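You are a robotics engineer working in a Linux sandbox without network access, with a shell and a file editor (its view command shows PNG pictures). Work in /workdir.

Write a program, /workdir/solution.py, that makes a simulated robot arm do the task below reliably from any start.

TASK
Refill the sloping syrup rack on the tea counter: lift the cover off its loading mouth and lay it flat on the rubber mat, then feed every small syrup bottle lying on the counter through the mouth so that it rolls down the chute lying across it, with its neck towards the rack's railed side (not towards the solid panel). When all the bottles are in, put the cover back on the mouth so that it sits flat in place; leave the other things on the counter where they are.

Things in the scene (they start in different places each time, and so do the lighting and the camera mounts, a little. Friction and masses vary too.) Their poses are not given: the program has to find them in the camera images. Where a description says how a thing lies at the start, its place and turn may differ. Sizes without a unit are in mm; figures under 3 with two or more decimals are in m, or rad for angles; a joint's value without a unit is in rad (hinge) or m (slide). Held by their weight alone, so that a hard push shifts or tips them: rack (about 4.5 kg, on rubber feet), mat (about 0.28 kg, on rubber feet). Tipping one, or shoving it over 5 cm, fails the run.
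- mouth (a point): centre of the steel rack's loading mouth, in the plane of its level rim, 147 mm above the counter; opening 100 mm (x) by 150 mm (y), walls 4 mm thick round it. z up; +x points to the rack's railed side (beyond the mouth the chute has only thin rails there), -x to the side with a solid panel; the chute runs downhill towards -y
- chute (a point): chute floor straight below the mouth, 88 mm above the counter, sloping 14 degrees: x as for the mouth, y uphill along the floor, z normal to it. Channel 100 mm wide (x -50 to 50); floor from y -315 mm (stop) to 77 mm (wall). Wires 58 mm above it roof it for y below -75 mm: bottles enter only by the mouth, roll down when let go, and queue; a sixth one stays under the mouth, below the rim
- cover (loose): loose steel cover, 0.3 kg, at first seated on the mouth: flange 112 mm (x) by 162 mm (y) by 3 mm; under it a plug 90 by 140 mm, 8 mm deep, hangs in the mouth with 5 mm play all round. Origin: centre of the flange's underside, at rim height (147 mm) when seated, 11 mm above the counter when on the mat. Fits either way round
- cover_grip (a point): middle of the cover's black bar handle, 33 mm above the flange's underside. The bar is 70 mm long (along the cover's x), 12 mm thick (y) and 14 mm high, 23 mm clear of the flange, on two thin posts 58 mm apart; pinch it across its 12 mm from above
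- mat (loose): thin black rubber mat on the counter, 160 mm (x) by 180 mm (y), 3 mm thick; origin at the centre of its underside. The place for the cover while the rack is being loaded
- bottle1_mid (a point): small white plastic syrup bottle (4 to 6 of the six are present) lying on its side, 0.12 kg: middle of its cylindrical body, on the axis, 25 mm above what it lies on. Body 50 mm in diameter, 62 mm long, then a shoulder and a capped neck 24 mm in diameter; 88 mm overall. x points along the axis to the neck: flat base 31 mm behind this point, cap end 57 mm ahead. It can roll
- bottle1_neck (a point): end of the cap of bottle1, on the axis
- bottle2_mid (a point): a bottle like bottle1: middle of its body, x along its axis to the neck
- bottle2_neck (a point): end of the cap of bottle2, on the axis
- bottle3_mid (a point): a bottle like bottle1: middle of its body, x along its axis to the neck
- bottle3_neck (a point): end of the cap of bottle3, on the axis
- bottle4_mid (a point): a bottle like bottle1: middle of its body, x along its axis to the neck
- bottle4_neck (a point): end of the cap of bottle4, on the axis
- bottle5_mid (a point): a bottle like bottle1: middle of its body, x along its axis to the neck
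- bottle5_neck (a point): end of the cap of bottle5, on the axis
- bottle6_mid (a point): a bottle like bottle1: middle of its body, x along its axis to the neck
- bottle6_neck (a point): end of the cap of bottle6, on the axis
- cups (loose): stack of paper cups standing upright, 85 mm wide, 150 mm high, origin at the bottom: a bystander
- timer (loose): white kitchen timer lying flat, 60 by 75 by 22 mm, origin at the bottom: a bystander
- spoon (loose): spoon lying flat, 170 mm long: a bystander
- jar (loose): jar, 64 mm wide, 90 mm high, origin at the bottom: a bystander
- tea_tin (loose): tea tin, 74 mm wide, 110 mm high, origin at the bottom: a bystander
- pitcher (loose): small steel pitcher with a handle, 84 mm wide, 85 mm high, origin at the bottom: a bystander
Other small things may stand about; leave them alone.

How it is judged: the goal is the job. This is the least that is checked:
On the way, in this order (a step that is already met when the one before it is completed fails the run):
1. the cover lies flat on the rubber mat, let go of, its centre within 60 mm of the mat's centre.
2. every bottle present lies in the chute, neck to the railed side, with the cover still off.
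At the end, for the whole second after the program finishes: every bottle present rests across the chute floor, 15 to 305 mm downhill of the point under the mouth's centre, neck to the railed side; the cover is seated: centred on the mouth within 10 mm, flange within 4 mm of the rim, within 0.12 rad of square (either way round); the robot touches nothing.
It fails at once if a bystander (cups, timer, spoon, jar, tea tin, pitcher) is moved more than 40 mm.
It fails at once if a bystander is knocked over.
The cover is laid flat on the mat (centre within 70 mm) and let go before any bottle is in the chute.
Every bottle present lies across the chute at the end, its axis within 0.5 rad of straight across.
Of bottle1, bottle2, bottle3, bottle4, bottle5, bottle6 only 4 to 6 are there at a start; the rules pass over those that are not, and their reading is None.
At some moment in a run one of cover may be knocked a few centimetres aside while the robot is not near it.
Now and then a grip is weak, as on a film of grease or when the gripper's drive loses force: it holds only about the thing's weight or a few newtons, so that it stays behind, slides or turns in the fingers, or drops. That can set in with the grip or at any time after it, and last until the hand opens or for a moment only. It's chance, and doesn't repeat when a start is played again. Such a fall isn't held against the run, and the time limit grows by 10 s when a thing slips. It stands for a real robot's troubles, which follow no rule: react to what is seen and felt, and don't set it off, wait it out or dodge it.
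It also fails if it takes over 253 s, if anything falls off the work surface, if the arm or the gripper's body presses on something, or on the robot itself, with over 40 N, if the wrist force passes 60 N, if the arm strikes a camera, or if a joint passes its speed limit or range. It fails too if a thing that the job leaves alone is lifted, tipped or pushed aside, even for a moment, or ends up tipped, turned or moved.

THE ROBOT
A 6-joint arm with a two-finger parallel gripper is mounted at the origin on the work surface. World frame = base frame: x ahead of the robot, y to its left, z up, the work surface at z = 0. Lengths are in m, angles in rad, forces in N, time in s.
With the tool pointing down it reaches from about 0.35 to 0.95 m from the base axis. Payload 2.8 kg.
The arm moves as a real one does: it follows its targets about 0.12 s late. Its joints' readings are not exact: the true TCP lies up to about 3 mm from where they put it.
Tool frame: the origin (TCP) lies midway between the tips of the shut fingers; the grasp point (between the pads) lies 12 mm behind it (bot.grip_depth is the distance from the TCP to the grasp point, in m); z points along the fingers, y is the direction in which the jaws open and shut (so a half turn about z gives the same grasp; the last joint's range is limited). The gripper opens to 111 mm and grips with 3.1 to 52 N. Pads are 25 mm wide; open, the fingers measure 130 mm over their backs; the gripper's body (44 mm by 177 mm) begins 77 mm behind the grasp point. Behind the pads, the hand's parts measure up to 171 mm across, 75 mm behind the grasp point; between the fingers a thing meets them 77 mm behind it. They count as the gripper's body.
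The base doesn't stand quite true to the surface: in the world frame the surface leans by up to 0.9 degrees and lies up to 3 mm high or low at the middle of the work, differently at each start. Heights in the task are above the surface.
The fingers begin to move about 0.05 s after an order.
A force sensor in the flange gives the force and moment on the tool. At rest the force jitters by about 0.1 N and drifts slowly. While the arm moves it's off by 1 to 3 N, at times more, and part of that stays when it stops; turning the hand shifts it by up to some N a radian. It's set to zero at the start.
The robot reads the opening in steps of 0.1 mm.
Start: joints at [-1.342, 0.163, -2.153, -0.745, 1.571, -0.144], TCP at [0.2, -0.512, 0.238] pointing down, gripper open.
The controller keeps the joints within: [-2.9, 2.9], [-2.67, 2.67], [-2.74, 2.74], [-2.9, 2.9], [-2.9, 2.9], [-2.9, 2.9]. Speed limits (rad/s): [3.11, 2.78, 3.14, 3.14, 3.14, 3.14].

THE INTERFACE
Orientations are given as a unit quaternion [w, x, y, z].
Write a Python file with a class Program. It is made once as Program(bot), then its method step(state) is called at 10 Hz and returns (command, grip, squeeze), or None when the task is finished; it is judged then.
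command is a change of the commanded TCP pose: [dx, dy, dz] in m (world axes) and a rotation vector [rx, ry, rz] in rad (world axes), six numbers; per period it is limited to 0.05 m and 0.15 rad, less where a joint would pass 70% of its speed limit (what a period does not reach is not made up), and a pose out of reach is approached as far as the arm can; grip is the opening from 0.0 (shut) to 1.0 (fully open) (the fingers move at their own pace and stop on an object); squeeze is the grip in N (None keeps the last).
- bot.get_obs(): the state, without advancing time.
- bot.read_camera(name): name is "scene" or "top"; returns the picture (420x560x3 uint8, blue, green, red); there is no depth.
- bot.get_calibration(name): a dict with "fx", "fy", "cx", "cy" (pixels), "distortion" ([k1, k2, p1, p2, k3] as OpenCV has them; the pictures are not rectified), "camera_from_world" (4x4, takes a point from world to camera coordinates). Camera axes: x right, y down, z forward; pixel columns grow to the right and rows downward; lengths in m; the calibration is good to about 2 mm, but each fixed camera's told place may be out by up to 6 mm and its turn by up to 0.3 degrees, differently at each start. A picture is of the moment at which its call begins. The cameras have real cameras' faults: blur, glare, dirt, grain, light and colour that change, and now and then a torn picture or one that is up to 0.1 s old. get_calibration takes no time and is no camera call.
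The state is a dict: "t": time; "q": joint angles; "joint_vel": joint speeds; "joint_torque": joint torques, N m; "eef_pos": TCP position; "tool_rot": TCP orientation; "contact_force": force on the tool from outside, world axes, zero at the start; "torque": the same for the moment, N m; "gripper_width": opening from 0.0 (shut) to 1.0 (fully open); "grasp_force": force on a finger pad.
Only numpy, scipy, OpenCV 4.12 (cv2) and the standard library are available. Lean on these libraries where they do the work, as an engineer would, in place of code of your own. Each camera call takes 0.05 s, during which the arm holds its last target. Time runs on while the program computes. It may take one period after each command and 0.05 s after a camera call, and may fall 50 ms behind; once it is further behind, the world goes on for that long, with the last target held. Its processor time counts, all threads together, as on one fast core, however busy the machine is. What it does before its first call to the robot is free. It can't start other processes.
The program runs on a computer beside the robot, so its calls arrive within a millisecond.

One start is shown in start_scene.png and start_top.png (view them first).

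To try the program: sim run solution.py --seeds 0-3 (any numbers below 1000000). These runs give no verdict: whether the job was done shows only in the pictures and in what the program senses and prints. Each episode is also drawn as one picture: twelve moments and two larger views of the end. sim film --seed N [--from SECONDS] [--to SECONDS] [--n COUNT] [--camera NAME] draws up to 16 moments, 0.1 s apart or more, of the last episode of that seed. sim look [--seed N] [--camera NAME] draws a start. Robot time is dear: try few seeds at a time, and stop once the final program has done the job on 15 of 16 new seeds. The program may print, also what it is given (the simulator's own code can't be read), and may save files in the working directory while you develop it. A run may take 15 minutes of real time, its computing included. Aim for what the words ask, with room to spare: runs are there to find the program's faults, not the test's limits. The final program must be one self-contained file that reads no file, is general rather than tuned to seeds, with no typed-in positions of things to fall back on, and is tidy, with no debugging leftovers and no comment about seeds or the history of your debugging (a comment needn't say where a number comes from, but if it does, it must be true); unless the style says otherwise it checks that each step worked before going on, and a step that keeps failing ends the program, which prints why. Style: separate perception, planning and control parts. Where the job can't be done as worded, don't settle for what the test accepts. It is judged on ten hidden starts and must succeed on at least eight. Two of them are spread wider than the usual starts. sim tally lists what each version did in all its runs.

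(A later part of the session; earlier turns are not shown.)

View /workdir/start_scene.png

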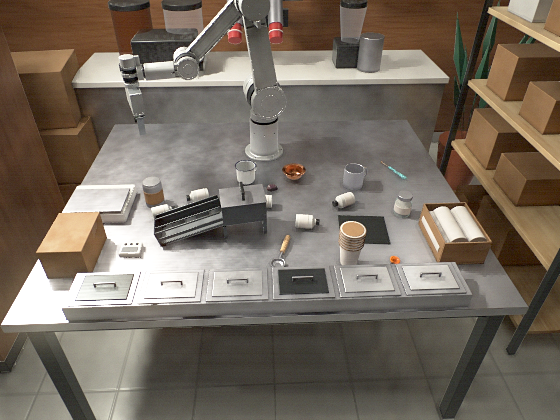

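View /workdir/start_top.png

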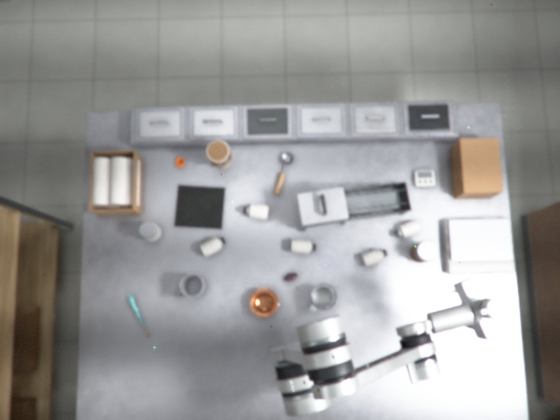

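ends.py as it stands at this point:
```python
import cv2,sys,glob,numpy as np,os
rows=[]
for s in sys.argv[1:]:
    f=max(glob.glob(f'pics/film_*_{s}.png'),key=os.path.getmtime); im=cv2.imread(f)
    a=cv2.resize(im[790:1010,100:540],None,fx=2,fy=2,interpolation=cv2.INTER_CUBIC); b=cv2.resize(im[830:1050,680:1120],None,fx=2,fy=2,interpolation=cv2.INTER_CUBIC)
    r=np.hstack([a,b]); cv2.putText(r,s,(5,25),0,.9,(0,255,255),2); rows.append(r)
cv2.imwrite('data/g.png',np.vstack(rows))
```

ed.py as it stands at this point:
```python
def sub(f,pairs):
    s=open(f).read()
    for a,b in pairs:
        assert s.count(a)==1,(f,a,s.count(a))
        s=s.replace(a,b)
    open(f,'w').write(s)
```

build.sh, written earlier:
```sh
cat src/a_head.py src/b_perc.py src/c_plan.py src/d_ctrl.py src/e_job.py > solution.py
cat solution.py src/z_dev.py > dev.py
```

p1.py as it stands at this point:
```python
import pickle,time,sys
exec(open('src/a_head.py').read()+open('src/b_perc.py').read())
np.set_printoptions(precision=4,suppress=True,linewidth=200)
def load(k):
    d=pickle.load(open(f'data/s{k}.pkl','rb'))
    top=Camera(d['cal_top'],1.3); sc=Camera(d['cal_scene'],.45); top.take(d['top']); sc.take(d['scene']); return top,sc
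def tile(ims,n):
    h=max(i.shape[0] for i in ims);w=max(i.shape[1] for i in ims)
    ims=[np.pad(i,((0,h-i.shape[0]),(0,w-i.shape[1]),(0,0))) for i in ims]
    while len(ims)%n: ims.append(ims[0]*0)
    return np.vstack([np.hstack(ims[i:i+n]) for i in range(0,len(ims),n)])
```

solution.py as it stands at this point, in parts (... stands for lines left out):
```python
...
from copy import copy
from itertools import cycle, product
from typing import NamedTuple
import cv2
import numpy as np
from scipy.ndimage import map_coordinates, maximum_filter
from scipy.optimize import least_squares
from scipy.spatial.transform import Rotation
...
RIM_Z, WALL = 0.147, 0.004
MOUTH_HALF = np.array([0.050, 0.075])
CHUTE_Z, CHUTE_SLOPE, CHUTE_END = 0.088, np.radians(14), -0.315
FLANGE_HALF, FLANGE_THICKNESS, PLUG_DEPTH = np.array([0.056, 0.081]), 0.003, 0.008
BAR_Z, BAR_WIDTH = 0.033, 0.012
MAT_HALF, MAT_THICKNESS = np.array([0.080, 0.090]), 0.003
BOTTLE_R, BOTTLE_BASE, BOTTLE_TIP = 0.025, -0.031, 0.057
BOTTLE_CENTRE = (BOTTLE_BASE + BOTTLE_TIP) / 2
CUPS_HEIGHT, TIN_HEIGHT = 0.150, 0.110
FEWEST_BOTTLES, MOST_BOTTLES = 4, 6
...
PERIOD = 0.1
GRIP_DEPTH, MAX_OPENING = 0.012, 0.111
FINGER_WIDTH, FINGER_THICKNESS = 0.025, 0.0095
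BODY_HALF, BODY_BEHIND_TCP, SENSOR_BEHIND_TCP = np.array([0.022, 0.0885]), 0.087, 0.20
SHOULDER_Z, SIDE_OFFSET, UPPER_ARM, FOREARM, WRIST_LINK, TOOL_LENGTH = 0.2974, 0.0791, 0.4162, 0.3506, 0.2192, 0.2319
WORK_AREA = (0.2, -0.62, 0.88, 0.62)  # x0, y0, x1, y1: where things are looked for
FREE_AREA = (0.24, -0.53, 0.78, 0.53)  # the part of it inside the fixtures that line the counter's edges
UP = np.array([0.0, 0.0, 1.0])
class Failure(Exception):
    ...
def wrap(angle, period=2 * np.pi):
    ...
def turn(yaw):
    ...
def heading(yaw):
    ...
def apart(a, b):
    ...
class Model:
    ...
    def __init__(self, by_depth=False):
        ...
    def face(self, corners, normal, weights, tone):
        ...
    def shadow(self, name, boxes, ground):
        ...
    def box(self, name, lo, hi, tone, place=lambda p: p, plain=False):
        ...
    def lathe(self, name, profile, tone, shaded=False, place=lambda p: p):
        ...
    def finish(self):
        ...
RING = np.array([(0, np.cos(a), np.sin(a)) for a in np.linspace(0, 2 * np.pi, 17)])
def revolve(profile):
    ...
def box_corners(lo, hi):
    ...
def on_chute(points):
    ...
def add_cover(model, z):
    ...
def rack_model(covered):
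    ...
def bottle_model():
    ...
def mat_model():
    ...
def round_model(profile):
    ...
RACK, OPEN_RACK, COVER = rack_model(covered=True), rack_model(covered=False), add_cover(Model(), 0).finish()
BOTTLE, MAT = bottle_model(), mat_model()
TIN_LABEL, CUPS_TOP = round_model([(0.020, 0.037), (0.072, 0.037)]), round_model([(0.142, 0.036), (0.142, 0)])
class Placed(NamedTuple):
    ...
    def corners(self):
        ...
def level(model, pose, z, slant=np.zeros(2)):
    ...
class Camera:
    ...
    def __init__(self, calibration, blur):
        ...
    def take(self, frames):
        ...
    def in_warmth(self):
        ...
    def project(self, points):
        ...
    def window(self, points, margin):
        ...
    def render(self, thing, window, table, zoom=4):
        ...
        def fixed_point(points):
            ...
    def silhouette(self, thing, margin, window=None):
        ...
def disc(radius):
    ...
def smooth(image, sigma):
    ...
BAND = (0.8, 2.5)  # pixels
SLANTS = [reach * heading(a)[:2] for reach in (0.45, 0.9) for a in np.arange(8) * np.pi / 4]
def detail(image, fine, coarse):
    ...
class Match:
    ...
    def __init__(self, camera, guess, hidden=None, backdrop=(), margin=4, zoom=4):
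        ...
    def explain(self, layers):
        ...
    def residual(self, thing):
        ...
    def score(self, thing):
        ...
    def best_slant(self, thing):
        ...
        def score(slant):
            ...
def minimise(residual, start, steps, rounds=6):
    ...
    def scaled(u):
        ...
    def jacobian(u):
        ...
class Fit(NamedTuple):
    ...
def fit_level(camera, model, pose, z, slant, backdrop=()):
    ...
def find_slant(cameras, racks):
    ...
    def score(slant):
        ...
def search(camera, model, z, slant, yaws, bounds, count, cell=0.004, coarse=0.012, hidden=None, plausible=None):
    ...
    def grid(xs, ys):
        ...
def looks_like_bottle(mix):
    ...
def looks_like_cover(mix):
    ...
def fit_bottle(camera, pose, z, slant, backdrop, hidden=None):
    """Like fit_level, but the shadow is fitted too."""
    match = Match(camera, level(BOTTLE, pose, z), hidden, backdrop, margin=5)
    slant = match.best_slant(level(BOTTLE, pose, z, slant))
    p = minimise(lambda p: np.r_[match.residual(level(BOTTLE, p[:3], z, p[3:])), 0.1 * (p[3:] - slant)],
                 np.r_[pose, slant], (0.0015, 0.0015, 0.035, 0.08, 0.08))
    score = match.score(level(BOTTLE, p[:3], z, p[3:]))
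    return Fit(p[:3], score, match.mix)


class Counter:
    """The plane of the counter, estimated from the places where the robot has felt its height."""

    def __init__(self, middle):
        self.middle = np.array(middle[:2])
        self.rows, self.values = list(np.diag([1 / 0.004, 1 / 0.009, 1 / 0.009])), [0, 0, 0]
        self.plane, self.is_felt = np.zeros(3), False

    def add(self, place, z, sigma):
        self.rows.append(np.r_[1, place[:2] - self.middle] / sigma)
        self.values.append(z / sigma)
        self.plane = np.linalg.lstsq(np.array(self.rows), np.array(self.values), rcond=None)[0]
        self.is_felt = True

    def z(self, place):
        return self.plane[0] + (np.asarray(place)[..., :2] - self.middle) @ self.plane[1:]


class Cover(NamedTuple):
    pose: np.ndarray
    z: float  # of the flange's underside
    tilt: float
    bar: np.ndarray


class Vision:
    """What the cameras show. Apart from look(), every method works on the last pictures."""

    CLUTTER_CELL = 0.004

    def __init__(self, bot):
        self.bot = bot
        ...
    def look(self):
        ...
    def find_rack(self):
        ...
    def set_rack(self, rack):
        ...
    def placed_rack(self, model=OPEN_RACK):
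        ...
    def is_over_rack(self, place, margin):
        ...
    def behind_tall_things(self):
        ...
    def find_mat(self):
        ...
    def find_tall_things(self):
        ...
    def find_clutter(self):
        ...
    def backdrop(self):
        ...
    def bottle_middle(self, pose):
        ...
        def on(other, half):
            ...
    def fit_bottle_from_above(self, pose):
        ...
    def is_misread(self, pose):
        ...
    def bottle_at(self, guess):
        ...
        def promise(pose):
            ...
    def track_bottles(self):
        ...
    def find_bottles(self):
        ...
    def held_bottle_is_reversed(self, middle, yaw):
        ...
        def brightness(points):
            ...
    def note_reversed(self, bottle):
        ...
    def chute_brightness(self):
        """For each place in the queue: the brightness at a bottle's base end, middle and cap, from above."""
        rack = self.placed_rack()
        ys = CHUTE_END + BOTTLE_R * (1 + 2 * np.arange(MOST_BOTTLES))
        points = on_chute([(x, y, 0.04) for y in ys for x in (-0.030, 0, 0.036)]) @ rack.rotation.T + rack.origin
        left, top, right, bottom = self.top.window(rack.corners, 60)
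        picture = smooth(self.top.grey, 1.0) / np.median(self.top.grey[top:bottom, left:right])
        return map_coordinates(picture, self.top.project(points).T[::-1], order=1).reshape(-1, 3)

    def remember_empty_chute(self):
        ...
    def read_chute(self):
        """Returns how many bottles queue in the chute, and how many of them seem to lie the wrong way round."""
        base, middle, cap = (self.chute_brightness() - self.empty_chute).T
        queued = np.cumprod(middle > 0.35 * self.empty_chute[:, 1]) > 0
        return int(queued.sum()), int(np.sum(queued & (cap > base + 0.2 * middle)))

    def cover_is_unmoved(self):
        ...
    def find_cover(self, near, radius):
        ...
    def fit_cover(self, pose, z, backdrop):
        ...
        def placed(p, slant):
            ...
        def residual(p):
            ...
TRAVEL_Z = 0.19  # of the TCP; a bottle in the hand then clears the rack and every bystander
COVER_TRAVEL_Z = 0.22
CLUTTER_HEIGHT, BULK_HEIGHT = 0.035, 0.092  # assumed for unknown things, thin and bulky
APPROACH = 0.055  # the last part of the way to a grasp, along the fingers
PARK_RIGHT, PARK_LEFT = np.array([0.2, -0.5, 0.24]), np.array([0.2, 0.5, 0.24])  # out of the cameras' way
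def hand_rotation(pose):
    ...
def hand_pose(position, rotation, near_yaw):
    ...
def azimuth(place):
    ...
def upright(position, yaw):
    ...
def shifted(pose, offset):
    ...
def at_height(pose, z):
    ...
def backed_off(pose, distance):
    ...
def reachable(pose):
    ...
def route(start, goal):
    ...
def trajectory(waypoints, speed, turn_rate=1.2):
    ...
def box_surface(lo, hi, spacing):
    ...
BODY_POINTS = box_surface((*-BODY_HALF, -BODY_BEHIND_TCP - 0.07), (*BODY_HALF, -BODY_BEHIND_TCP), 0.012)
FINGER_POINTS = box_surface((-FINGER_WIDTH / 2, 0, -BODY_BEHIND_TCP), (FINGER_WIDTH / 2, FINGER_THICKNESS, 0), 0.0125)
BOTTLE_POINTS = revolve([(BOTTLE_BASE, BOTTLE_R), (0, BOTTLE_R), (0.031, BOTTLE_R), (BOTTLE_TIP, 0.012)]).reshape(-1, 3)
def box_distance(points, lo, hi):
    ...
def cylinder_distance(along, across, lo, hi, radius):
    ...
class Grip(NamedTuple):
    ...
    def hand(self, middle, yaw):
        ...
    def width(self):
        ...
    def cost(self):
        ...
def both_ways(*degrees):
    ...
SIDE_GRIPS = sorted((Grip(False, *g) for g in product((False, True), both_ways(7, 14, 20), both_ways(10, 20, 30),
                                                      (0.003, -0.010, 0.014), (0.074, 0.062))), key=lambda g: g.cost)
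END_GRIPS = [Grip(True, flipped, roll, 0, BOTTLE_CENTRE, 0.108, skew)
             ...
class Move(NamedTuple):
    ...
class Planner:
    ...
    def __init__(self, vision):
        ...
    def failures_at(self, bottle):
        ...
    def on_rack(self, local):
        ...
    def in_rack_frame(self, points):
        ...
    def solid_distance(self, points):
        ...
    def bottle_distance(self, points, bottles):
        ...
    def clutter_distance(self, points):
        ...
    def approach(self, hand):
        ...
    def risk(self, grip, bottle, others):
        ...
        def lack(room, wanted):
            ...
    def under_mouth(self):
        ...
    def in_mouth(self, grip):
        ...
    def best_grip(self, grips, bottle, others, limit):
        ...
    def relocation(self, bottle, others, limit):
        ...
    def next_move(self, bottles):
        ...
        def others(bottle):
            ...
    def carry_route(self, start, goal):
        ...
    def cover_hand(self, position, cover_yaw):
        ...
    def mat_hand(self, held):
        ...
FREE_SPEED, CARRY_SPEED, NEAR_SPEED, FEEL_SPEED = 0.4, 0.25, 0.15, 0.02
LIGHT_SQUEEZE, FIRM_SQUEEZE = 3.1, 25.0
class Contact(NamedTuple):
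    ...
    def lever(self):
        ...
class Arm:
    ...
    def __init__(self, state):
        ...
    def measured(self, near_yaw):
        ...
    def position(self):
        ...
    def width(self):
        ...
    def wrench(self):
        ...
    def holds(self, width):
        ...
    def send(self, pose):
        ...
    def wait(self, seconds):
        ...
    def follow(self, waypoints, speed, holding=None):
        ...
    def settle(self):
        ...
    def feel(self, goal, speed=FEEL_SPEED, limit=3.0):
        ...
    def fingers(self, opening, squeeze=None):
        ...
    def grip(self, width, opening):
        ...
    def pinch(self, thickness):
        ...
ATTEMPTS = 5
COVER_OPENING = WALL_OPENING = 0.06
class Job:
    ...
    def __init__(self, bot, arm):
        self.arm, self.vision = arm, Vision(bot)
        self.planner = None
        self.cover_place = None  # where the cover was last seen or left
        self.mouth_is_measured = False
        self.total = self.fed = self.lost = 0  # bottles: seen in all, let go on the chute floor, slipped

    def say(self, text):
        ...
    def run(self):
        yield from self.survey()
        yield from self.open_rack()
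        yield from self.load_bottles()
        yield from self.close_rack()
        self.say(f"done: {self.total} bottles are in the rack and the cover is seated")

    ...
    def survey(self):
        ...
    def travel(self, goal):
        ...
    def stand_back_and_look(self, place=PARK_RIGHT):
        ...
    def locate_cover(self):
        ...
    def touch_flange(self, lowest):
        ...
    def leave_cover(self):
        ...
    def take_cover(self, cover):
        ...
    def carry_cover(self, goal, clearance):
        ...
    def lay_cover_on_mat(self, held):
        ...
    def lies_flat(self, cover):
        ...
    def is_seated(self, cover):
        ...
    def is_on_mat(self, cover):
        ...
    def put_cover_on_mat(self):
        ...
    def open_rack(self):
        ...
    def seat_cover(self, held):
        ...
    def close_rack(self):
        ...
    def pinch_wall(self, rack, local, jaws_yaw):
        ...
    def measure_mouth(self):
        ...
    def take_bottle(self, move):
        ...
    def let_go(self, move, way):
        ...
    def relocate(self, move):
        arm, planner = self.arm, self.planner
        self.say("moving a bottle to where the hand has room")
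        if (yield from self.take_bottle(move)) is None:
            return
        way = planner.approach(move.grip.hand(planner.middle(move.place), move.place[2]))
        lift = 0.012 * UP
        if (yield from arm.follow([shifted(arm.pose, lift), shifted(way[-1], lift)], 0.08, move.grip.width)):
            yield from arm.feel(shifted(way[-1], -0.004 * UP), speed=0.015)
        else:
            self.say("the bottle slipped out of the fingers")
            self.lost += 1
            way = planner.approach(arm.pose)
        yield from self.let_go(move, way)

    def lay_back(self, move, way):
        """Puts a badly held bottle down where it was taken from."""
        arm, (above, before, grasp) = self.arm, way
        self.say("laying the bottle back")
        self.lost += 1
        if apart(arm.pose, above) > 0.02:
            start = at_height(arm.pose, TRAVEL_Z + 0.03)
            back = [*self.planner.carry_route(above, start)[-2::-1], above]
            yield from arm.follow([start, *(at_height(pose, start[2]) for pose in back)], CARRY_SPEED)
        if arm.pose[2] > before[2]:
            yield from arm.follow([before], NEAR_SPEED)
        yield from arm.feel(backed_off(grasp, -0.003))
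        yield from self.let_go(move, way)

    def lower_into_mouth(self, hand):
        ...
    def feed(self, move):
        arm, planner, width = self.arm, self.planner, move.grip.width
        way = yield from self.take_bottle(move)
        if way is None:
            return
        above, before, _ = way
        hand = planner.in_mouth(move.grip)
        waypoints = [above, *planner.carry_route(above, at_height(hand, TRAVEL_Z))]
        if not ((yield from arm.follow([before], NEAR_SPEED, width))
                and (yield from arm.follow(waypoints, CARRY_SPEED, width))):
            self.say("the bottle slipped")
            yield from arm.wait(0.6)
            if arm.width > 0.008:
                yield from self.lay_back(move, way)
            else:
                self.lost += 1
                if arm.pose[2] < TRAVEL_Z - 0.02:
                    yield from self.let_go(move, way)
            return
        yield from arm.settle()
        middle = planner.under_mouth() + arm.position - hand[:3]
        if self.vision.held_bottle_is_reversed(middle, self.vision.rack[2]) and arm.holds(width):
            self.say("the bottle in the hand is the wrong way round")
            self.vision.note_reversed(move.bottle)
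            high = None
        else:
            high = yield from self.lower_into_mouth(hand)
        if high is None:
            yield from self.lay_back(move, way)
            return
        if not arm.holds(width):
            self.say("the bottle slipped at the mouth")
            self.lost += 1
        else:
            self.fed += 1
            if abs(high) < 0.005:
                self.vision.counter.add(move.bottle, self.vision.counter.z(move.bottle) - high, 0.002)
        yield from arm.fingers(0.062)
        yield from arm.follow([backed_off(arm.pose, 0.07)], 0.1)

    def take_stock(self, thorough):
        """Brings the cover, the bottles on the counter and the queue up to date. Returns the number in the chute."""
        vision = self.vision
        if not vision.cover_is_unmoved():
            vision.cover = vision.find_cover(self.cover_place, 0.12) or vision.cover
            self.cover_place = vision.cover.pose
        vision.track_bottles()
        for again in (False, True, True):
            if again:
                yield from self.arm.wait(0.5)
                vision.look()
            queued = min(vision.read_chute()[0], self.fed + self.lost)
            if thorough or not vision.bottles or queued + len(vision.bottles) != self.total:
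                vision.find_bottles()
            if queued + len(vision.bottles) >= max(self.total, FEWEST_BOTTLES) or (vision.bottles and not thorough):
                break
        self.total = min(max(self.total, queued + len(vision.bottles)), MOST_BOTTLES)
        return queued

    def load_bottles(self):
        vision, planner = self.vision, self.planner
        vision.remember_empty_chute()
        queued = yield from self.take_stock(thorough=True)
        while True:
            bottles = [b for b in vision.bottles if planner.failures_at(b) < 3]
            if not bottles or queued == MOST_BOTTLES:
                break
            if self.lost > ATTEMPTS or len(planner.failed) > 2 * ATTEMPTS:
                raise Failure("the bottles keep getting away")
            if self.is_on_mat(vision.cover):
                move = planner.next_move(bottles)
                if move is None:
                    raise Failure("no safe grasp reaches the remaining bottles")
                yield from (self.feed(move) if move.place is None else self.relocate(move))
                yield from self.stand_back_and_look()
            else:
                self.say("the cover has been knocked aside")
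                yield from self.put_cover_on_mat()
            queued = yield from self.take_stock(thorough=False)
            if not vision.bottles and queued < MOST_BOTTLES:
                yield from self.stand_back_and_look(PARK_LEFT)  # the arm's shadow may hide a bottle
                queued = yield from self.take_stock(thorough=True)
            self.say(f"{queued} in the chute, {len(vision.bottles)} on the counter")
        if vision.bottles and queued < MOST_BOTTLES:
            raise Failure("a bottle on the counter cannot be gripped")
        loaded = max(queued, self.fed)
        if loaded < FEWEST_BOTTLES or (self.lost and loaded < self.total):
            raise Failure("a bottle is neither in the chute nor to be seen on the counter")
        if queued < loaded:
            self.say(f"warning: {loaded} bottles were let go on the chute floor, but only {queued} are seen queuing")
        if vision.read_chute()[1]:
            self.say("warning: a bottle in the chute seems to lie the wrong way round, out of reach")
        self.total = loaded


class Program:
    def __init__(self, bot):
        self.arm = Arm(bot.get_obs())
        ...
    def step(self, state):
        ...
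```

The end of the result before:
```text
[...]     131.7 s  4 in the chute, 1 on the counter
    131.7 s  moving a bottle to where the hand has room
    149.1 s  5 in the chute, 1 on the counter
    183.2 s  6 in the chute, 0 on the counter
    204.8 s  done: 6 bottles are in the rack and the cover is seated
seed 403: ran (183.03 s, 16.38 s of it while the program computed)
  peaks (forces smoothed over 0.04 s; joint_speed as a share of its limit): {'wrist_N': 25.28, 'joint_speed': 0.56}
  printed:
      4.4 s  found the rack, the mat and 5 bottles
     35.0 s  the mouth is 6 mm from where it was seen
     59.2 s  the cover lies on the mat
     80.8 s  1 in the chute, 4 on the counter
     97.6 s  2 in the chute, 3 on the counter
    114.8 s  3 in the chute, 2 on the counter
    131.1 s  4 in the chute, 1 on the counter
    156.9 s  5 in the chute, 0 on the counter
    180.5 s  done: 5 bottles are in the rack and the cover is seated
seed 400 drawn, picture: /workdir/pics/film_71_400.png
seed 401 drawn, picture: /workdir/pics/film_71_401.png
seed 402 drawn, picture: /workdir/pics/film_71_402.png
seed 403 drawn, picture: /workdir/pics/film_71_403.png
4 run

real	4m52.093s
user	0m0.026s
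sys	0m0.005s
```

```bash
cd /workdir && python ends.py 400 401 402 403; sim film --seed 401 --from 123 --to 150 --n 4 --camera top;  sim film --seed 402 --from 127 --to 183 --n 6 --camera top
```

View /workdir/data/g.png

```text
picture: /workdir/pics/part_3_401.png
picture: /workdir/pics/part_4_402.png
```

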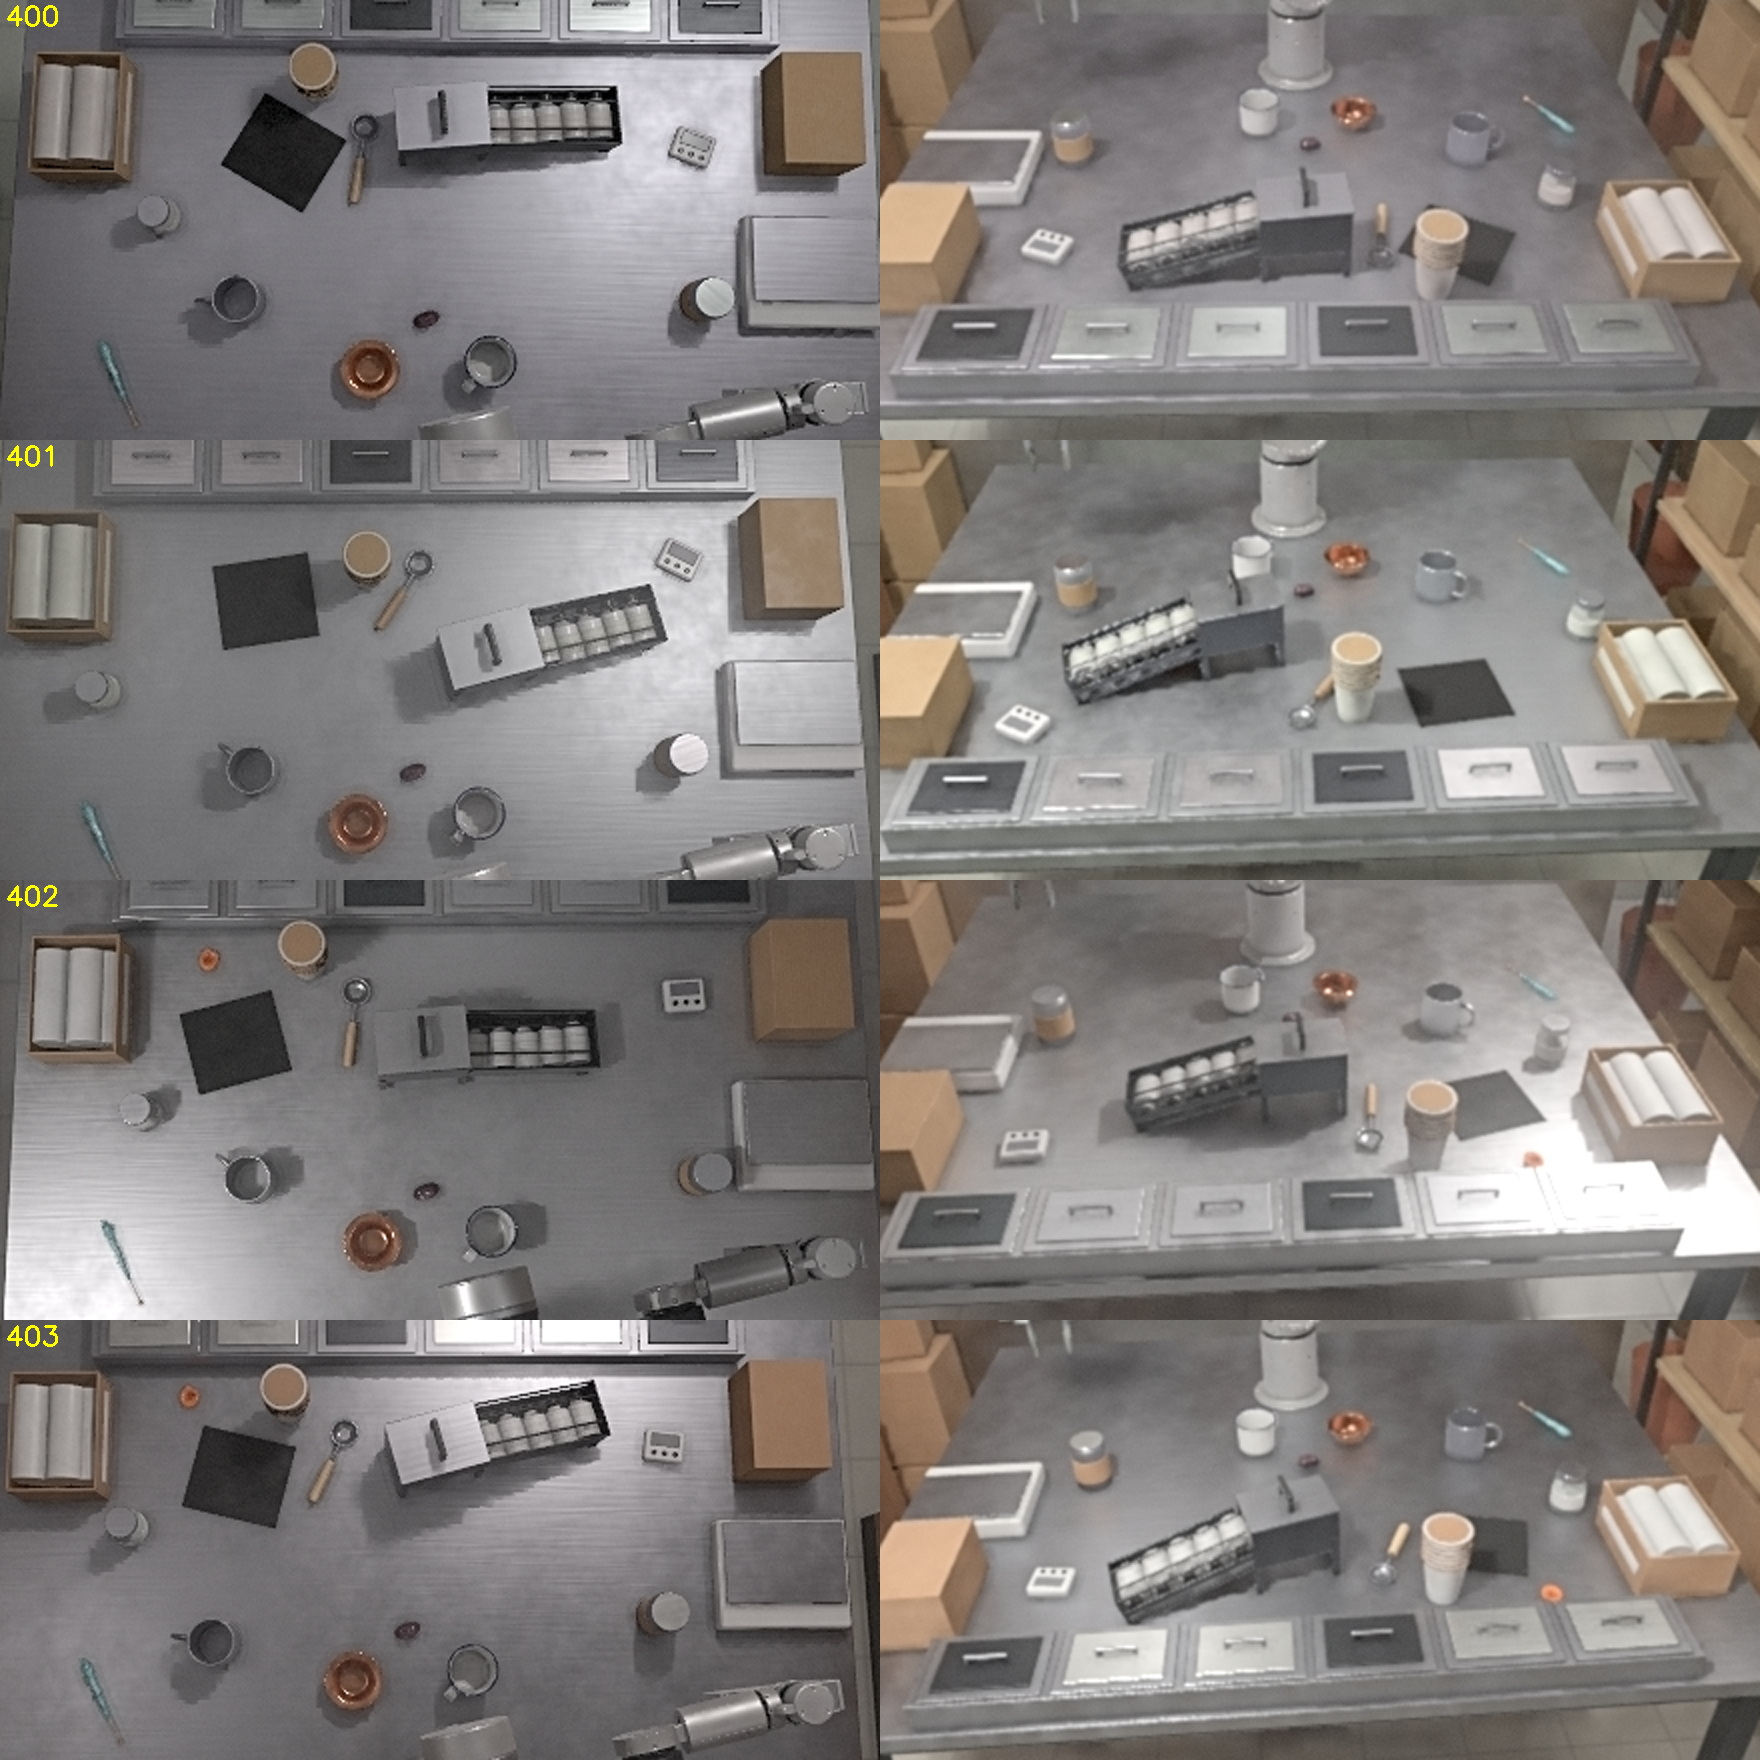

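```bash
cd /workdir && python - <<'E'
from ed import sub
sub('src/b_perc.py',[
("middle > 0.35 * self.empty_chute[:, 1]","middle > 0.2 * self.empty_chute[:, 1]"),
("ys = CHUTE_END + BOTTLE_R * (1 + 2 * np.arange(MOST_BOTTLES))\n","ys = CHUTE_END + BOTTLE_R * (1 + 2 * np.arange(MOST_BOTTLES))\n        ys[4] -= 0.008  # the mouth's wall hides the uphill side of the fifth\n"),
("Apart from look(), every method works on the last pictures.","Unless a method says otherwise, it works on the pictures of the last look()."),
])
s=open('src/e_job.py').read()
i=s.index("    def take_stock"); j=s.index("class Program")
s=s[:i]+'''    def take_stock(self, thorough):
        """Brings the cover, the bottles on the counter and the counts up to date."""
        vision = self.vision
        if not vision.cover_is_unmoved():
            vision.cover = vision.find_cover(self.cover_place, 0.12) or vision.cover
            self.cover_place = vision.cover.pose
        vision.track_bottles()
        for again in (False, True, True):
            if again:
                yield from self.arm.wait(0.5)
                vision.look()
            self.queued = min(vision.read_chute()[0], self.loaded + self.mishaps)
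            self.loaded = max(self.loaded, self.queued)  # a bottle that slipped may have fallen into the mouth
            if thorough or not vision.bottles or self.loaded + len(vision.bottles) != self.total:
                vision.find_bottles()
            all_found = self.loaded + len(vision.bottles) >= max(self.total, FEWEST_BOTTLES)
            if all_found or (vision.bottles and not thorough):
                break
        self.total = min(max(self.total, self.loaded + len(vision.bottles)), MOST_BOTTLES)

    def load_bottles(self):
        vision, planner = self.vision, self.planner
        vision.remember_empty_chute()
        yield from self.take_stock(thorough=True)
        while vision.bottles and self.queued < MOST_BOTTLES:
            bottles = [b for b in vision.bottles if planner.failures_at(b) < 3]
            if not bottles or len(planner.failed) > 2 * ATTEMPTS:
                raise Failure("a bottle on the counter cannot be gripped")
            if self.mishaps > ATTEMPTS:
                raise Failure("the bottles keep slipping or do not go into the mouth")
            if self.is_on_mat(vision.cover):
                move = planner.next_move(bottles)
                if move is None:
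                    raise Failure("no safe grasp reaches the remaining bottles")
                yield from (self.feed(move) if move.place is None else self.relocate(move))
                yield from self.stand_back_and_look()
            else:
                self.say("the cover has been knocked aside")
                yield from self.put_cover_on_mat()
            yield from self.take_stock(thorough=False)
            if not vision.bottles and self.loaded < MOST_BOTTLES:
                yield from self.stand_back_and_look(PARK_LEFT)  # the arm's shadow may hide a bottle
                yield from self.take_stock(thorough=True)
            self.say(f"{self.loaded} in the chute, {len(vision.bottles)} on the counter")
        if self.loaded < FEWEST_BOTTLES or (self.mishaps and self.loaded < self.total):
            raise Failure("a bottle is neither in the chute nor to be seen on the counter")
        if self.queued < self.loaded:
            self.say(f"warning: {self.loaded} bottles went into the mouth, but only {self.queued} are seen queuing")
        if vision.read_chute()[1]:
            self.say("warning: a bottle in the chute seems to lie the wrong way round, out of reach")


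'''+s[j:]
s=s.replace("self.lost += 1","self.mishaps += 1").replace("self.fed += 1","self.loaded += 1").replace("done: {self.total}","done: {self.loaded}")
s=s.replace("        self.total = self.fed = self.lost = 0  # bottles: seen in all, let go on the chute floor, slipped\n","        self.total = self.loaded = self.queued = 0  # bottles: seen in all, put into the chute, seen in the chute\n        self.mishaps = 0  # bottles that slipped or had to be laid back\n")
open('src/e_job.py','w').write(s)
E
sed -i 's/j\.fed/j.loaded/g' src/z_inj.py; sh build.sh; grep -n "self.lost\|self.fed" solution.py; awk 'length>120{print FILENAME": "FNR}' solution.py; sed -n '/^# ---.* job/,$p' solution.py | sed -n 1,330p
```

```text
# ----------------------------------------------------------------------------- job

ATTEMPTS = 5
COVER_OPENING = WALL_OPENING = 0.06


class Job:
    """The steps of the task, each checked by sight or touch before the next begins."""

    def __init__(self, bot, arm):
        self.arm, self.vision = arm, Vision(bot)
        self.planner = None
        self.cover_place = None  # where the cover was last seen or left
        self.mouth_is_measured = False
        self.total = self.loaded = self.queued = 0  # bottles: seen in all, put into the chute, seen in the chute
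        self.mishaps = 0  # bottles that slipped or had to be laid back

    def say(self, text):
        print(f"{self.arm.state['t']:5.1f} s  {text}")

    def run(self):
        yield from self.survey()
        yield from self.open_rack()
        yield from self.load_bottles()
        yield from self.close_rack()
        self.say(f"done: {self.loaded} bottles are in the rack and the cover is seated")

    # Looking

    def survey(self):
        vision = self.vision
        for _ in range(ATTEMPTS):
            vision.look()
            if vision.find_rack() and vision.find_mat():
                break
            yield from self.arm.wait(0.5)
        else:
            raise Failure("the rack or the mat cannot be found")
        vision.find_tall_things()
        vision.find_bottles()
        vision.find_clutter()
        self.planner, self.cover_place = Planner(vision), vision.rack
        yield from self.arm.wait(PERIOD)
        self.say(f"found the rack, the mat and {len(vision.bottles)} bottles")

    def travel(self, goal):
        """With an empty hand: up, across, and stop above the work."""
        up = at_height(self.arm.pose, max(self.arm.pose[2], TRAVEL_Z))
        yield from self.arm.follow([up, *route(up, goal)], FREE_SPEED)

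    def stand_back_and_look(self, place=PARK_RIGHT):
        if apart(self.arm.pose, place) > 0.02:
            twist = np.clip(self.arm.pose[5] - azimuth(place), -1.3, 1.3)
            yield from self.travel(upright(place, azimuth(place) + twist))
        yield from self.arm.wait(0.2)
        self.vision.look()

    def locate_cover(self):
        """Looks near the cover's last place first, then further afield."""
        for radius in (0.09, 0.09, 0.17, 0.3):
            cover = self.vision.find_cover(self.cover_place, radius)
            if cover:
                self.cover_place = cover.pose
                return cover
            yield from self.stand_back_and_look()
        raise Failure("the cover cannot be found")

    # The cover

    def touch_flange(self, lowest):
        """With the open fingers beside the bar: the height of the flange's underside, or None."""
        contact = yield from self.arm.feel(at_height(self.arm.pose, lowest), speed=0.016)
        return contact.place[2] - FLANGE_THICKNESS if contact else None

    def leave_cover(self):
        yield from self.arm.fingers(COVER_OPENING)
        yield from self.arm.follow([shifted(self.arm.pose, 0.06 * UP)], NEAR_SPEED)

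    def take_cover(self, cover):
        """Grips the bar and lifts the cover. Returns the TCP's height above the flange's underside, or None."""
        arm, vision = self.arm, self.vision
        hand = self.planner.cover_hand(cover.bar, cover.pose[2])
        arm.opening = COVER_OPENING
        yield from self.travel(at_height(hand, COVER_TRAVEL_Z))
        yield from arm.follow([at_height(hand, min(cover.bar[2] + 0.022, COVER_TRAVEL_Z))], CARRY_SPEED)
        yield from arm.settle()
        underside = yield from self.touch_flange(cover.z - 0.015)
        if underside is not None and underside < cover.z + 0.022:
            if self.is_seated(cover) and not vision.counter.is_felt:
                vision.counter.add(vision.rack, underside - RIM_Z, 0.0004)
            yield from arm.follow([at_height(hand, underside + BAR_Z - GRIP_DEPTH - 0.003)], 0.08)
            for _ in range(3):
                bar = yield from arm.pinch(BAR_WIDTH)
                if bar is None or arm.holds(BAR_WIDTH):
                    break
                yield from arm.follow([np.r_[bar[:2], arm.pose[2:]]], 0.04)
            if (yield from arm.grip(BAR_WIDTH, 0.025)):
                held, vision.cover = arm.position[2] - underside, None
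                if (yield from arm.follow([shifted(arm.pose, 0.02 * UP)], 0.06, BAR_WIDTH)) \
                        and (yield from arm.follow([at_height(arm.pose, COVER_TRAVEL_Z)], CARRY_SPEED, BAR_WIDTH)):
                    return held
        self.say("the cover was not gripped or stayed behind")
        yield from self.leave_cover()
        return None

    def carry_cover(self, goal, clearance):
        """Carries the cover to a little above the goal. False if it was lost on the way."""
        arm = self.arm
        waypoints = route(arm.pose, at_height(goal, COVER_TRAVEL_Z))
        arrived = (yield from arm.follow(waypoints, CARRY_SPEED, BAR_WIDTH)) \
            and (yield from arm.follow([shifted(goal, clearance * UP)], NEAR_SPEED, BAR_WIDTH))
        self.cover_place = arm.position
        yield from arm.settle()
        if not arrived:
            self.say("the cover slipped out of the fingers")
            yield from self.leave_cover()
        return arrived

    def lay_cover_on_mat(self, held):
        """Returns the height of the counter under the mat as felt through the cover, or None."""
        hand = self.planner.mat_hand(held)
        if not (yield from self.carry_cover(hand, 0.03)):
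            return None
        contact = yield from self.arm.feel(shifted(hand, -0.016 * UP), limit=2.5)
        kept = self.arm.holds(BAR_WIDTH)
        yield from self.leave_cover()
        return contact.place[2] - held - PLUG_DEPTH - MAT_THICKNESS if contact and kept else None

    def lies_flat(self, cover):
        return cover.tilt < 0.13 and cover.z - self.vision.counter.z(cover.pose) < 0.024

    def is_seated(self, cover):
        rack = self.vision.rack
        height = cover.z - self.vision.counter.z(rack)
        return apart(cover.pose, rack) < 0.012 and abs(wrap(cover.pose[2] - rack[2], np.pi)) < 0.12 \
            and abs(height - RIM_Z) < 0.01

    def is_on_mat(self, cover):
        return self.lies_flat(cover) and apart(cover.pose, self.vision.mat) < 0.045

    def put_cover_on_mat(self):
        """The mouth is measured as soon as it is open, which saves a journey."""
        vision = self.vision
        for _ in range(ATTEMPTS + 1):
            cover = yield from self.locate_cover()
            if self.is_on_mat(cover):
                vision.cover = cover
                self.say("the cover lies on the mat")
                return
            held = yield from self.take_cover(cover)
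            z = None if held is None else (yield from self.lay_cover_on_mat(held))
            if z is not None and not self.mouth_is_measured:
                if abs(z - vision.counter.z(vision.mat)) < 0.011:
                    vision.counter.add(vision.mat, z, 0.0015)
                yield from self.measure_mouth()
            yield from self.stand_back_and_look()
        raise Failure("the cover cannot be laid on the mat")

    def open_rack(self):
        yield from self.put_cover_on_mat()
        if not self.mouth_is_measured:
            yield from self.measure_mouth()
            yield from self.stand_back_and_look()
            yield from self.put_cover_on_mat()

    def seat_cover(self, held):
        """Lowers the plug into the mouth, stepping away from any wall that it lands on.

        Returns whether the flange, once let go, is felt at the height of the rim.
        """
        arm, rim = self.arm, self.planner.on_rack(RIM_Z * UP)
        hand = self.planner.cover_hand(rim + held * UP, self.vision.rack[2])
        if not (yield from self.carry_cover(hand, 0.022)):
            return False
        seat = hand[2]
        for _ in range(3):
            contact = yield from arm.feel(at_height(hand, seat - 0.008), speed=0.015, limit=5.0)
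            if contact is None or contact.place[2] < seat + 0.006 or not arm.holds(BAR_WIDTH):
                break
            self.say("the cover's plug landed on the rim")
            lever = contact.lever()
            hand = shifted(hand, -0.005 * lever / np.linalg.norm(lever))
            clear = contact.place[2] + 0.006
            yield from arm.follow([at_height(arm.pose, clear), at_height(hand, clear)], 0.03)
        yield from arm.fingers(COVER_OPENING)
        underside = yield from self.touch_flange(rim[2] - 0.006)
        yield from self.leave_cover()
        return underside is not None and abs(underside - rim[2]) < 0.0022

    def close_rack(self):
        felt_seated = False
        for attempt in range(ATTEMPTS + 2):
            cover = yield from self.locate_cover()
            if felt_seated and self.is_seated(cover):
                return
            if attempt:
                self.say("the cover is not seated yet")
            on_mouth = apart(cover.pose, self.vision.rack) < 0.02 and cover.tilt < 0.15 and attempt % 2
            held = yield from self.take_cover(cover)
            felt_seated = False
            if held is not None and (self.lies_flat(cover) or on_mouth):
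                felt_seated = yield from self.seat_cover(held)
            elif held is not None:
                yield from self.lay_cover_on_mat(held)
            yield from self.stand_back_and_look()
        raise Failure("the cover cannot be seated")

    # The mouth

    def pinch_wall(self, rack, local, jaws_yaw):
        """Finds the middle of the wall near a point of the rim. Both are in the frame of the given rack pose."""
        arm = self.arm
        rim = np.r_[rack[:2], self.vision.counter.z(rack) + RIM_Z] + turn(rack[2]) @ [*local, 0]
        hand = upright(rim + 0.012 * UP, rack[2] + jaws_yaw)
        above = shifted(hand, 0.012 * UP)
        arm.opening = WALL_OPENING
        if apart(arm.pose, rack) > 0.15:
            yield from self.travel(at_height(hand, TRAVEL_Z))
        yield from arm.follow([at_height(arm.pose, max(arm.pose[2], above[2])), above, hand], NEAR_SPEED)
        yield from arm.settle()
        blocked = yield from arm.feel(at_height(hand, rim[2] - 0.012), speed=0.03)
        wall = None if blocked else (yield from arm.pinch(WALL))
        yield from arm.fingers(WALL_OPENING)
        return None if wall is None else (wall - np.r_[rack[:2], 0]) @ turn(rack[2])

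    def measure_mouth(self):
        """One pinch of the uphill wall and two of a side wall give the rack's true pose."""
        wall_x, wall_y = MOUTH_HALF + WALL / 2
        for offset in (0, -0.012, 0.012):
            rack = self.vision.rack + (offset, 0, 0)
            end = yield from self.pinch_wall(rack, (0, wall_y), 0)
            if end is None:
                continue
            rack[:2] += (end[1] - wall_y) * heading(rack[2] + np.pi / 2)[:2]
            quarter = np.copysign(np.pi / 2, azimuth(rack) - rack[2] - 0.15)
            upper = yield from self.pinch_wall(rack, (wall_x, 0.048), quarter)
            lower = yield from self.pinch_wall(rack, (wall_x, -0.048), quarter)
            if upper is None or lower is None:
                continue
            twist = (lower[0] - upper[0]) / (upper[1] - lower[1])
            if abs(twist) < 0.06:
                rack += np.r_[((upper[0] + lower[0]) / 2 - wall_x) * heading(rack[2])[:2], twist]
                self.say(f"the mouth is {1000 * apart(rack, self.vision.rack):.0f} mm from where it was seen")
                self.vision.set_rack(rack)
                self.mouth_is_measured = True
                yield from self.arm.follow([at_height(self.arm.pose, TRAVEL_Z)], NEAR_SPEED)
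                return
        raise Failure("the walls of the mouth cannot be felt")

    # The bottles

    def take_bottle(self, move):
        """Grips a bottle. Returns the way down to it, or None."""
        arm, planner = self.arm, self.planner
        above, before, hand = way = planner.approach(move.grip.hand(planner.middle(move.bottle), move.bottle[2]))
        arm.opening = move.grip.opening
        yield from self.travel(above)
        yield from arm.follow([before], CARRY_SPEED)
        yield from arm.settle()
        contact = yield from arm.feel(hand, speed=0.03)
        if contact and np.linalg.norm(contact.place - hand[:3]) > 0.005:
            self.say("the hand met something on its way to a bottle")
        else:
            if contact:
                yield from arm.follow([backed_off(arm.pose, 0.002)], FEEL_SPEED)
            if (yield from arm.grip(move.grip.width, move.grip.opening)):
                return way
            self.say("the fingers did not close on a bottle")
        planner.failed.append(move)
        yield from self.let_go(move, way)
        return None

    def let_go(self, move, way):
        """Opens the hand and backs out by the way it came."""
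        above, before, _ = way
        yield from self.arm.fingers(move.grip.opening)
        yield from self.arm.follow([before, above] if self.arm.pose[2] < before[2] else [above], NEAR_SPEED)

    def relocate(self, move):
        arm, planner = self.arm, self.planner
        self.say("moving a bottle to where the hand has room")
        if (yield from self.take_bottle(move)) is None:
            return
        way = planner.approach(move.grip.hand(planner.middle(move.place), move.place[2]))
        lift = 0.012 * UP
        if (yield from arm.follow([shifted(arm.pose, lift), shifted(way[-1], lift)], 0.08, move.grip.width)):
            yield from arm.feel(shifted(way[-1], -0.004 * UP), speed=0.015)
        else:
            self.say("the bottle slipped out of the fingers")
            self.mishaps += 1
            way = planner.approach(arm.pose)
        yield from self.let_go(move, way)

    def lay_back(self, move, way):
        """Puts a badly held bottle down where it was taken from."""
        arm, (above, before, grasp) = self.arm, way
        self.say("laying the bottle back")
        self.mishaps += 1
        if apart(arm.pose, above) > 0.02:
            start = at_height(arm.pose, TRAVEL_Z + 0.03)
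            back = [*self.planner.carry_route(above, start)[-2::-1], above]
            yield from arm.follow([start, *(at_height(pose, start[2]) for pose in back)], CARRY_SPEED)
        if arm.pose[2] > before[2]:
            yield from arm.follow([before], NEAR_SPEED)
        yield from arm.feel(backed_off(grasp, -0.003))
        yield from self.let_go(move, way)

    def lower_into_mouth(self, hand):
        """Lowers the held bottle to the chute floor, stepping along its axis if an end lands on the rim.

        Returns by how much it touched down higher than expected, or None if it does not go in.
        """
        arm, axis = self.arm, heading(self.vision.rack[2])
        base_on_rim = RIM_Z - CHUTE_Z
        cap_on_rim = base_on_rim - (BOTTLE_R - 0.012)
        way_out = 0
        for step in (0.006, 0.012, -0.006, -0.012, None):
            contact = yield from arm.feel(at_height(arm.pose, hand[2] - 0.008), speed=0.024)
            high = contact.place[2] - hand[2] if contact else -0.008
            if high < 0.010 or arm.width < 0.02:
                return high
            self.say(f"the bottle landed on something, {1000 * high:.0f} mm above the chute floor")
            if step is None or high < cap_on_rim - 0.012 or not arm.holds(2 * BOTTLE_R):
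                return None
            way_out = way_out or (1 if high > (base_on_rim + cap_on_rim) / 2 else -1)
            retry = at_height(shifted(hand, way_out * step * axis), hand[2] + base_on_rim + 0.009)
            yield from arm.follow([at_height(arm.pose, retry[2]), retry], 0.06)

    def feed(self, move):
        arm, planner, width = self.arm, self.planner, move.grip.width
```

```bash
cd /workdir && cat > src/z_inj.py <<'E'

_Q=Program
class Program(_Q):
    def __init__(s,bot):
        super().__init__(bot); s.open=0; s.done=set()
    def step(s,st):
        c=super().step(st)
        if c is None: return c
        a=s.arm; j=s.job; r=j.vision.rack
        def drop(k,w):
            if k not in s.done: s.done.add(k); s.open=2; s.w=a.width+w; print('INJECT',k,st['t'],a.position)
        if r is not None and a.opening==0:
            d=apart(a.position,r)
            if j.loaded==1 and a.holds(.05) and c[0][2]>.002 and a.position[2]<.05: drop('bottle stays',.004)
            if j.loaded==0 and a.holds(.012) and c[0][2]>.001 and d<.02: drop('cover stays',.004)
            if j.loaded>3 and a.holds(.012) and d<.045: drop('cover on rim',.004)
        if s.open: s.open-=1; return c[0],s.w/.111,c[2]
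        return c
E
sh build.sh; time sim run inj.py --seeds 207 | cut -c1-150
```

```text
seed 207: ran (181.72 s, 13.67 s of it while the program computed)
  peaks (forces smoothed over 0.04 s; joint_speed as a share of its limit): {'wrist_N': 52.95, 'joint_speed': 0.59}
  printed:
    id 4904
           set_rack (array([ 0.6546, -0.0337,  0.1446]),)
      3.1 s  found the rack, the mat and 4 bottles
           find_cover (array([ 0.6542, -0.0332,  0.1441]), 0.1469, 0.046)
           feel t=10.1 [ 1.8339 -0.1282 19.1412] [-4.1  0.5 17.6] lever [-10.  35.]
    INJECT cover stays 11.775 [ 0.6528 -0.033   0.1667]
     12.0 s  the cover was not gripped or stayed behind
           find_cover (array([ 0.6494, -0.0402,  0.1514]), 0.1452, 0.023)
           feel t=22.9 [ 1.728  -0.3388 20.6854] [-6.1  4.8 19.1] lever [-11.  28.]
           feel t=31.1 [-0.2324 -0.5732 19.0792] [-12.7  -7.4  31.9] lever [ 0. -5.]
     47.2 s  the mouth is 4 mm from where it was seen
           set_rack (array([ 0.6583, -0.0349,  0.1539]),)
           find_cover (array([ 0.5044,  0.3936, -0.0035]), 0.0118, 0.018)
     50.2 s  the cover lies on the mat
           chute (0, 0) [0. 0. 0. 0. 0. 0.] [0. 0. 0. 0. 0. 0.]
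           move 0.00 [ 0.3906  0.194  -0.5655] [0.    0.    0.    0.    0.003 0.074 0.   ] None
           cap ratio 0.16 211
           feel t=67.0 [ 2.3115 -1.0146  5.6221] [-7.5 -5.6 27.9] lever [-3.  3.]
           chute (1, 0) [ 1.71 -0.08  0.   -0.    0.01  0.  ] [ 0.4  -0.08 -0.    0.01  0.   -0.  ]
     70.6 s  1 in the chute, 3 on the counter
           move 0.00 [0.3295 0.3407 0.1177] [0.    0.    0.    0.    0.003 0.074 0.   ] None
    INJECT bottle stays 78.2917 [0.3323 0.3404 0.021 ]
     78.5 s  the bottle slipped
     79.1 s  laying the bottle back
           feel t=79.6 [ 3.9403  2.2779 22.2141] [-9.9 -6.2 41.5] lever [-1. -7.]
           chute (1, 0) [ 1.72 -0.08 -0.01 -0.01  0.   -0.  ] [ 0.4  -0.08 -0.    0.01  0.01 -0.  ]
     84.3 s  1 in the chute, 3 on the counter
           move 0.00 [0.3277 0.3371 0.1109] [0.    0.    0.    0.    0.003 0.074 0.   ] None
           cap ratio 0.18 218
           feel t=99.6 [ 1.7665 -1.0973  7.1609] [-5.4 -4.  21.5] lever [ 4. 12.]
           chute (2, 0) [ 1.73  0.86 -0.1   0.01  0.02  0.  ] [ 0.41  0.26 -0.06  0.    0.01  0.  ]
    103.2 s  2 in the chute, 2 on the counter
           move 0.00 [ 0.4199 -0.4165 -0.1268] [0.    0.    0.    0.    0.003 0.074 0.   ] None
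           cap ratio 0.18 214
           feel t=116.3 [ 1.7482 -0.8394  3.2433] [-5.9 -4.1 21.8] lever [-6. -2.]
           chute (3, 0) [ 1.72  0.89  0.81 -0.07  0.01  0.  ] [ 0.36  0.27  0.33 -0.07  0.01 -0.01]
    119.9 s  3 in the chute, 1 on the counter
           move 0.54 [ 0.5564 -0.2019 -1.1906] [0.    0.    0.244 0.    0.003 0.074 0.   ] None
           cap ratio 0.19 214
           feel t=133.0 [ 1.5919 -1.2803  9.2646] [-3.6 -2.8 20.3] lever [-17.   8.]
           chute (4, 0) [ 1.72  0.89  0.8   0.9  -0.09 -0.  ] [ 0.36  0.26  0.31  0.38 -0.11  0.  ]
           chute (4, 0) [ 1.7   0.87  0.77  0.87 -0.1  -0.02] [ 0.35  0.28  0.31  0.37 -0.11 -0.01]
    142.0 s  4 in the chute, 0 on the counter
           chute (4, 0) [ 1.7   0.87  0.77  0.87 -0.1  -0.02] [ 0.35  0.28  0.31  0.37 -0.11 -0.01]
           find_cover (array([ 0.5045,  0.3935, -0.0046]), 0.012, 0.02)
           feel t=150.6 [ 0.8857  0.1162 20.5723] [-11.3  -6.6  23.5] lever [ -3. -10.]
    INJECT cover on rim 155.925 [ 0.6479 -0.0116  0.2236]
    156.2 s  the cover slipped out of the fingers
           find_cover (array([ 0.656 , -0.0369,  0.1553]), 0.1464, 0.007)
    159.8 s  the cover is not seated yet
           feel t=167.6 [ 1.042  -0.6033 19.6443] [-3.6 -0.6 12.4] lever [-4. 50.]
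           feel t=173.4 [ 1.6638 -0.5577  7.8387] [-2.6 -0.3 15.2] lever [-12.  20.]
           feel t=175.6 [ 1.1667 -0.1918  8.8785] [-3.1 -0.2 13.5] lever [-13.  32.]
           find_cover (array([ 0.6587, -0.0351,  0.1532]), 0.1475, 0.021)
    178.8 s  done: 4 bottles are in the rack and the cover is seated
seed 207 drawn, picture: /workdir/pics/film_72_207.png
1 run

real	4m6.977s
user	0m0.025s
sys	0m0.007s
```

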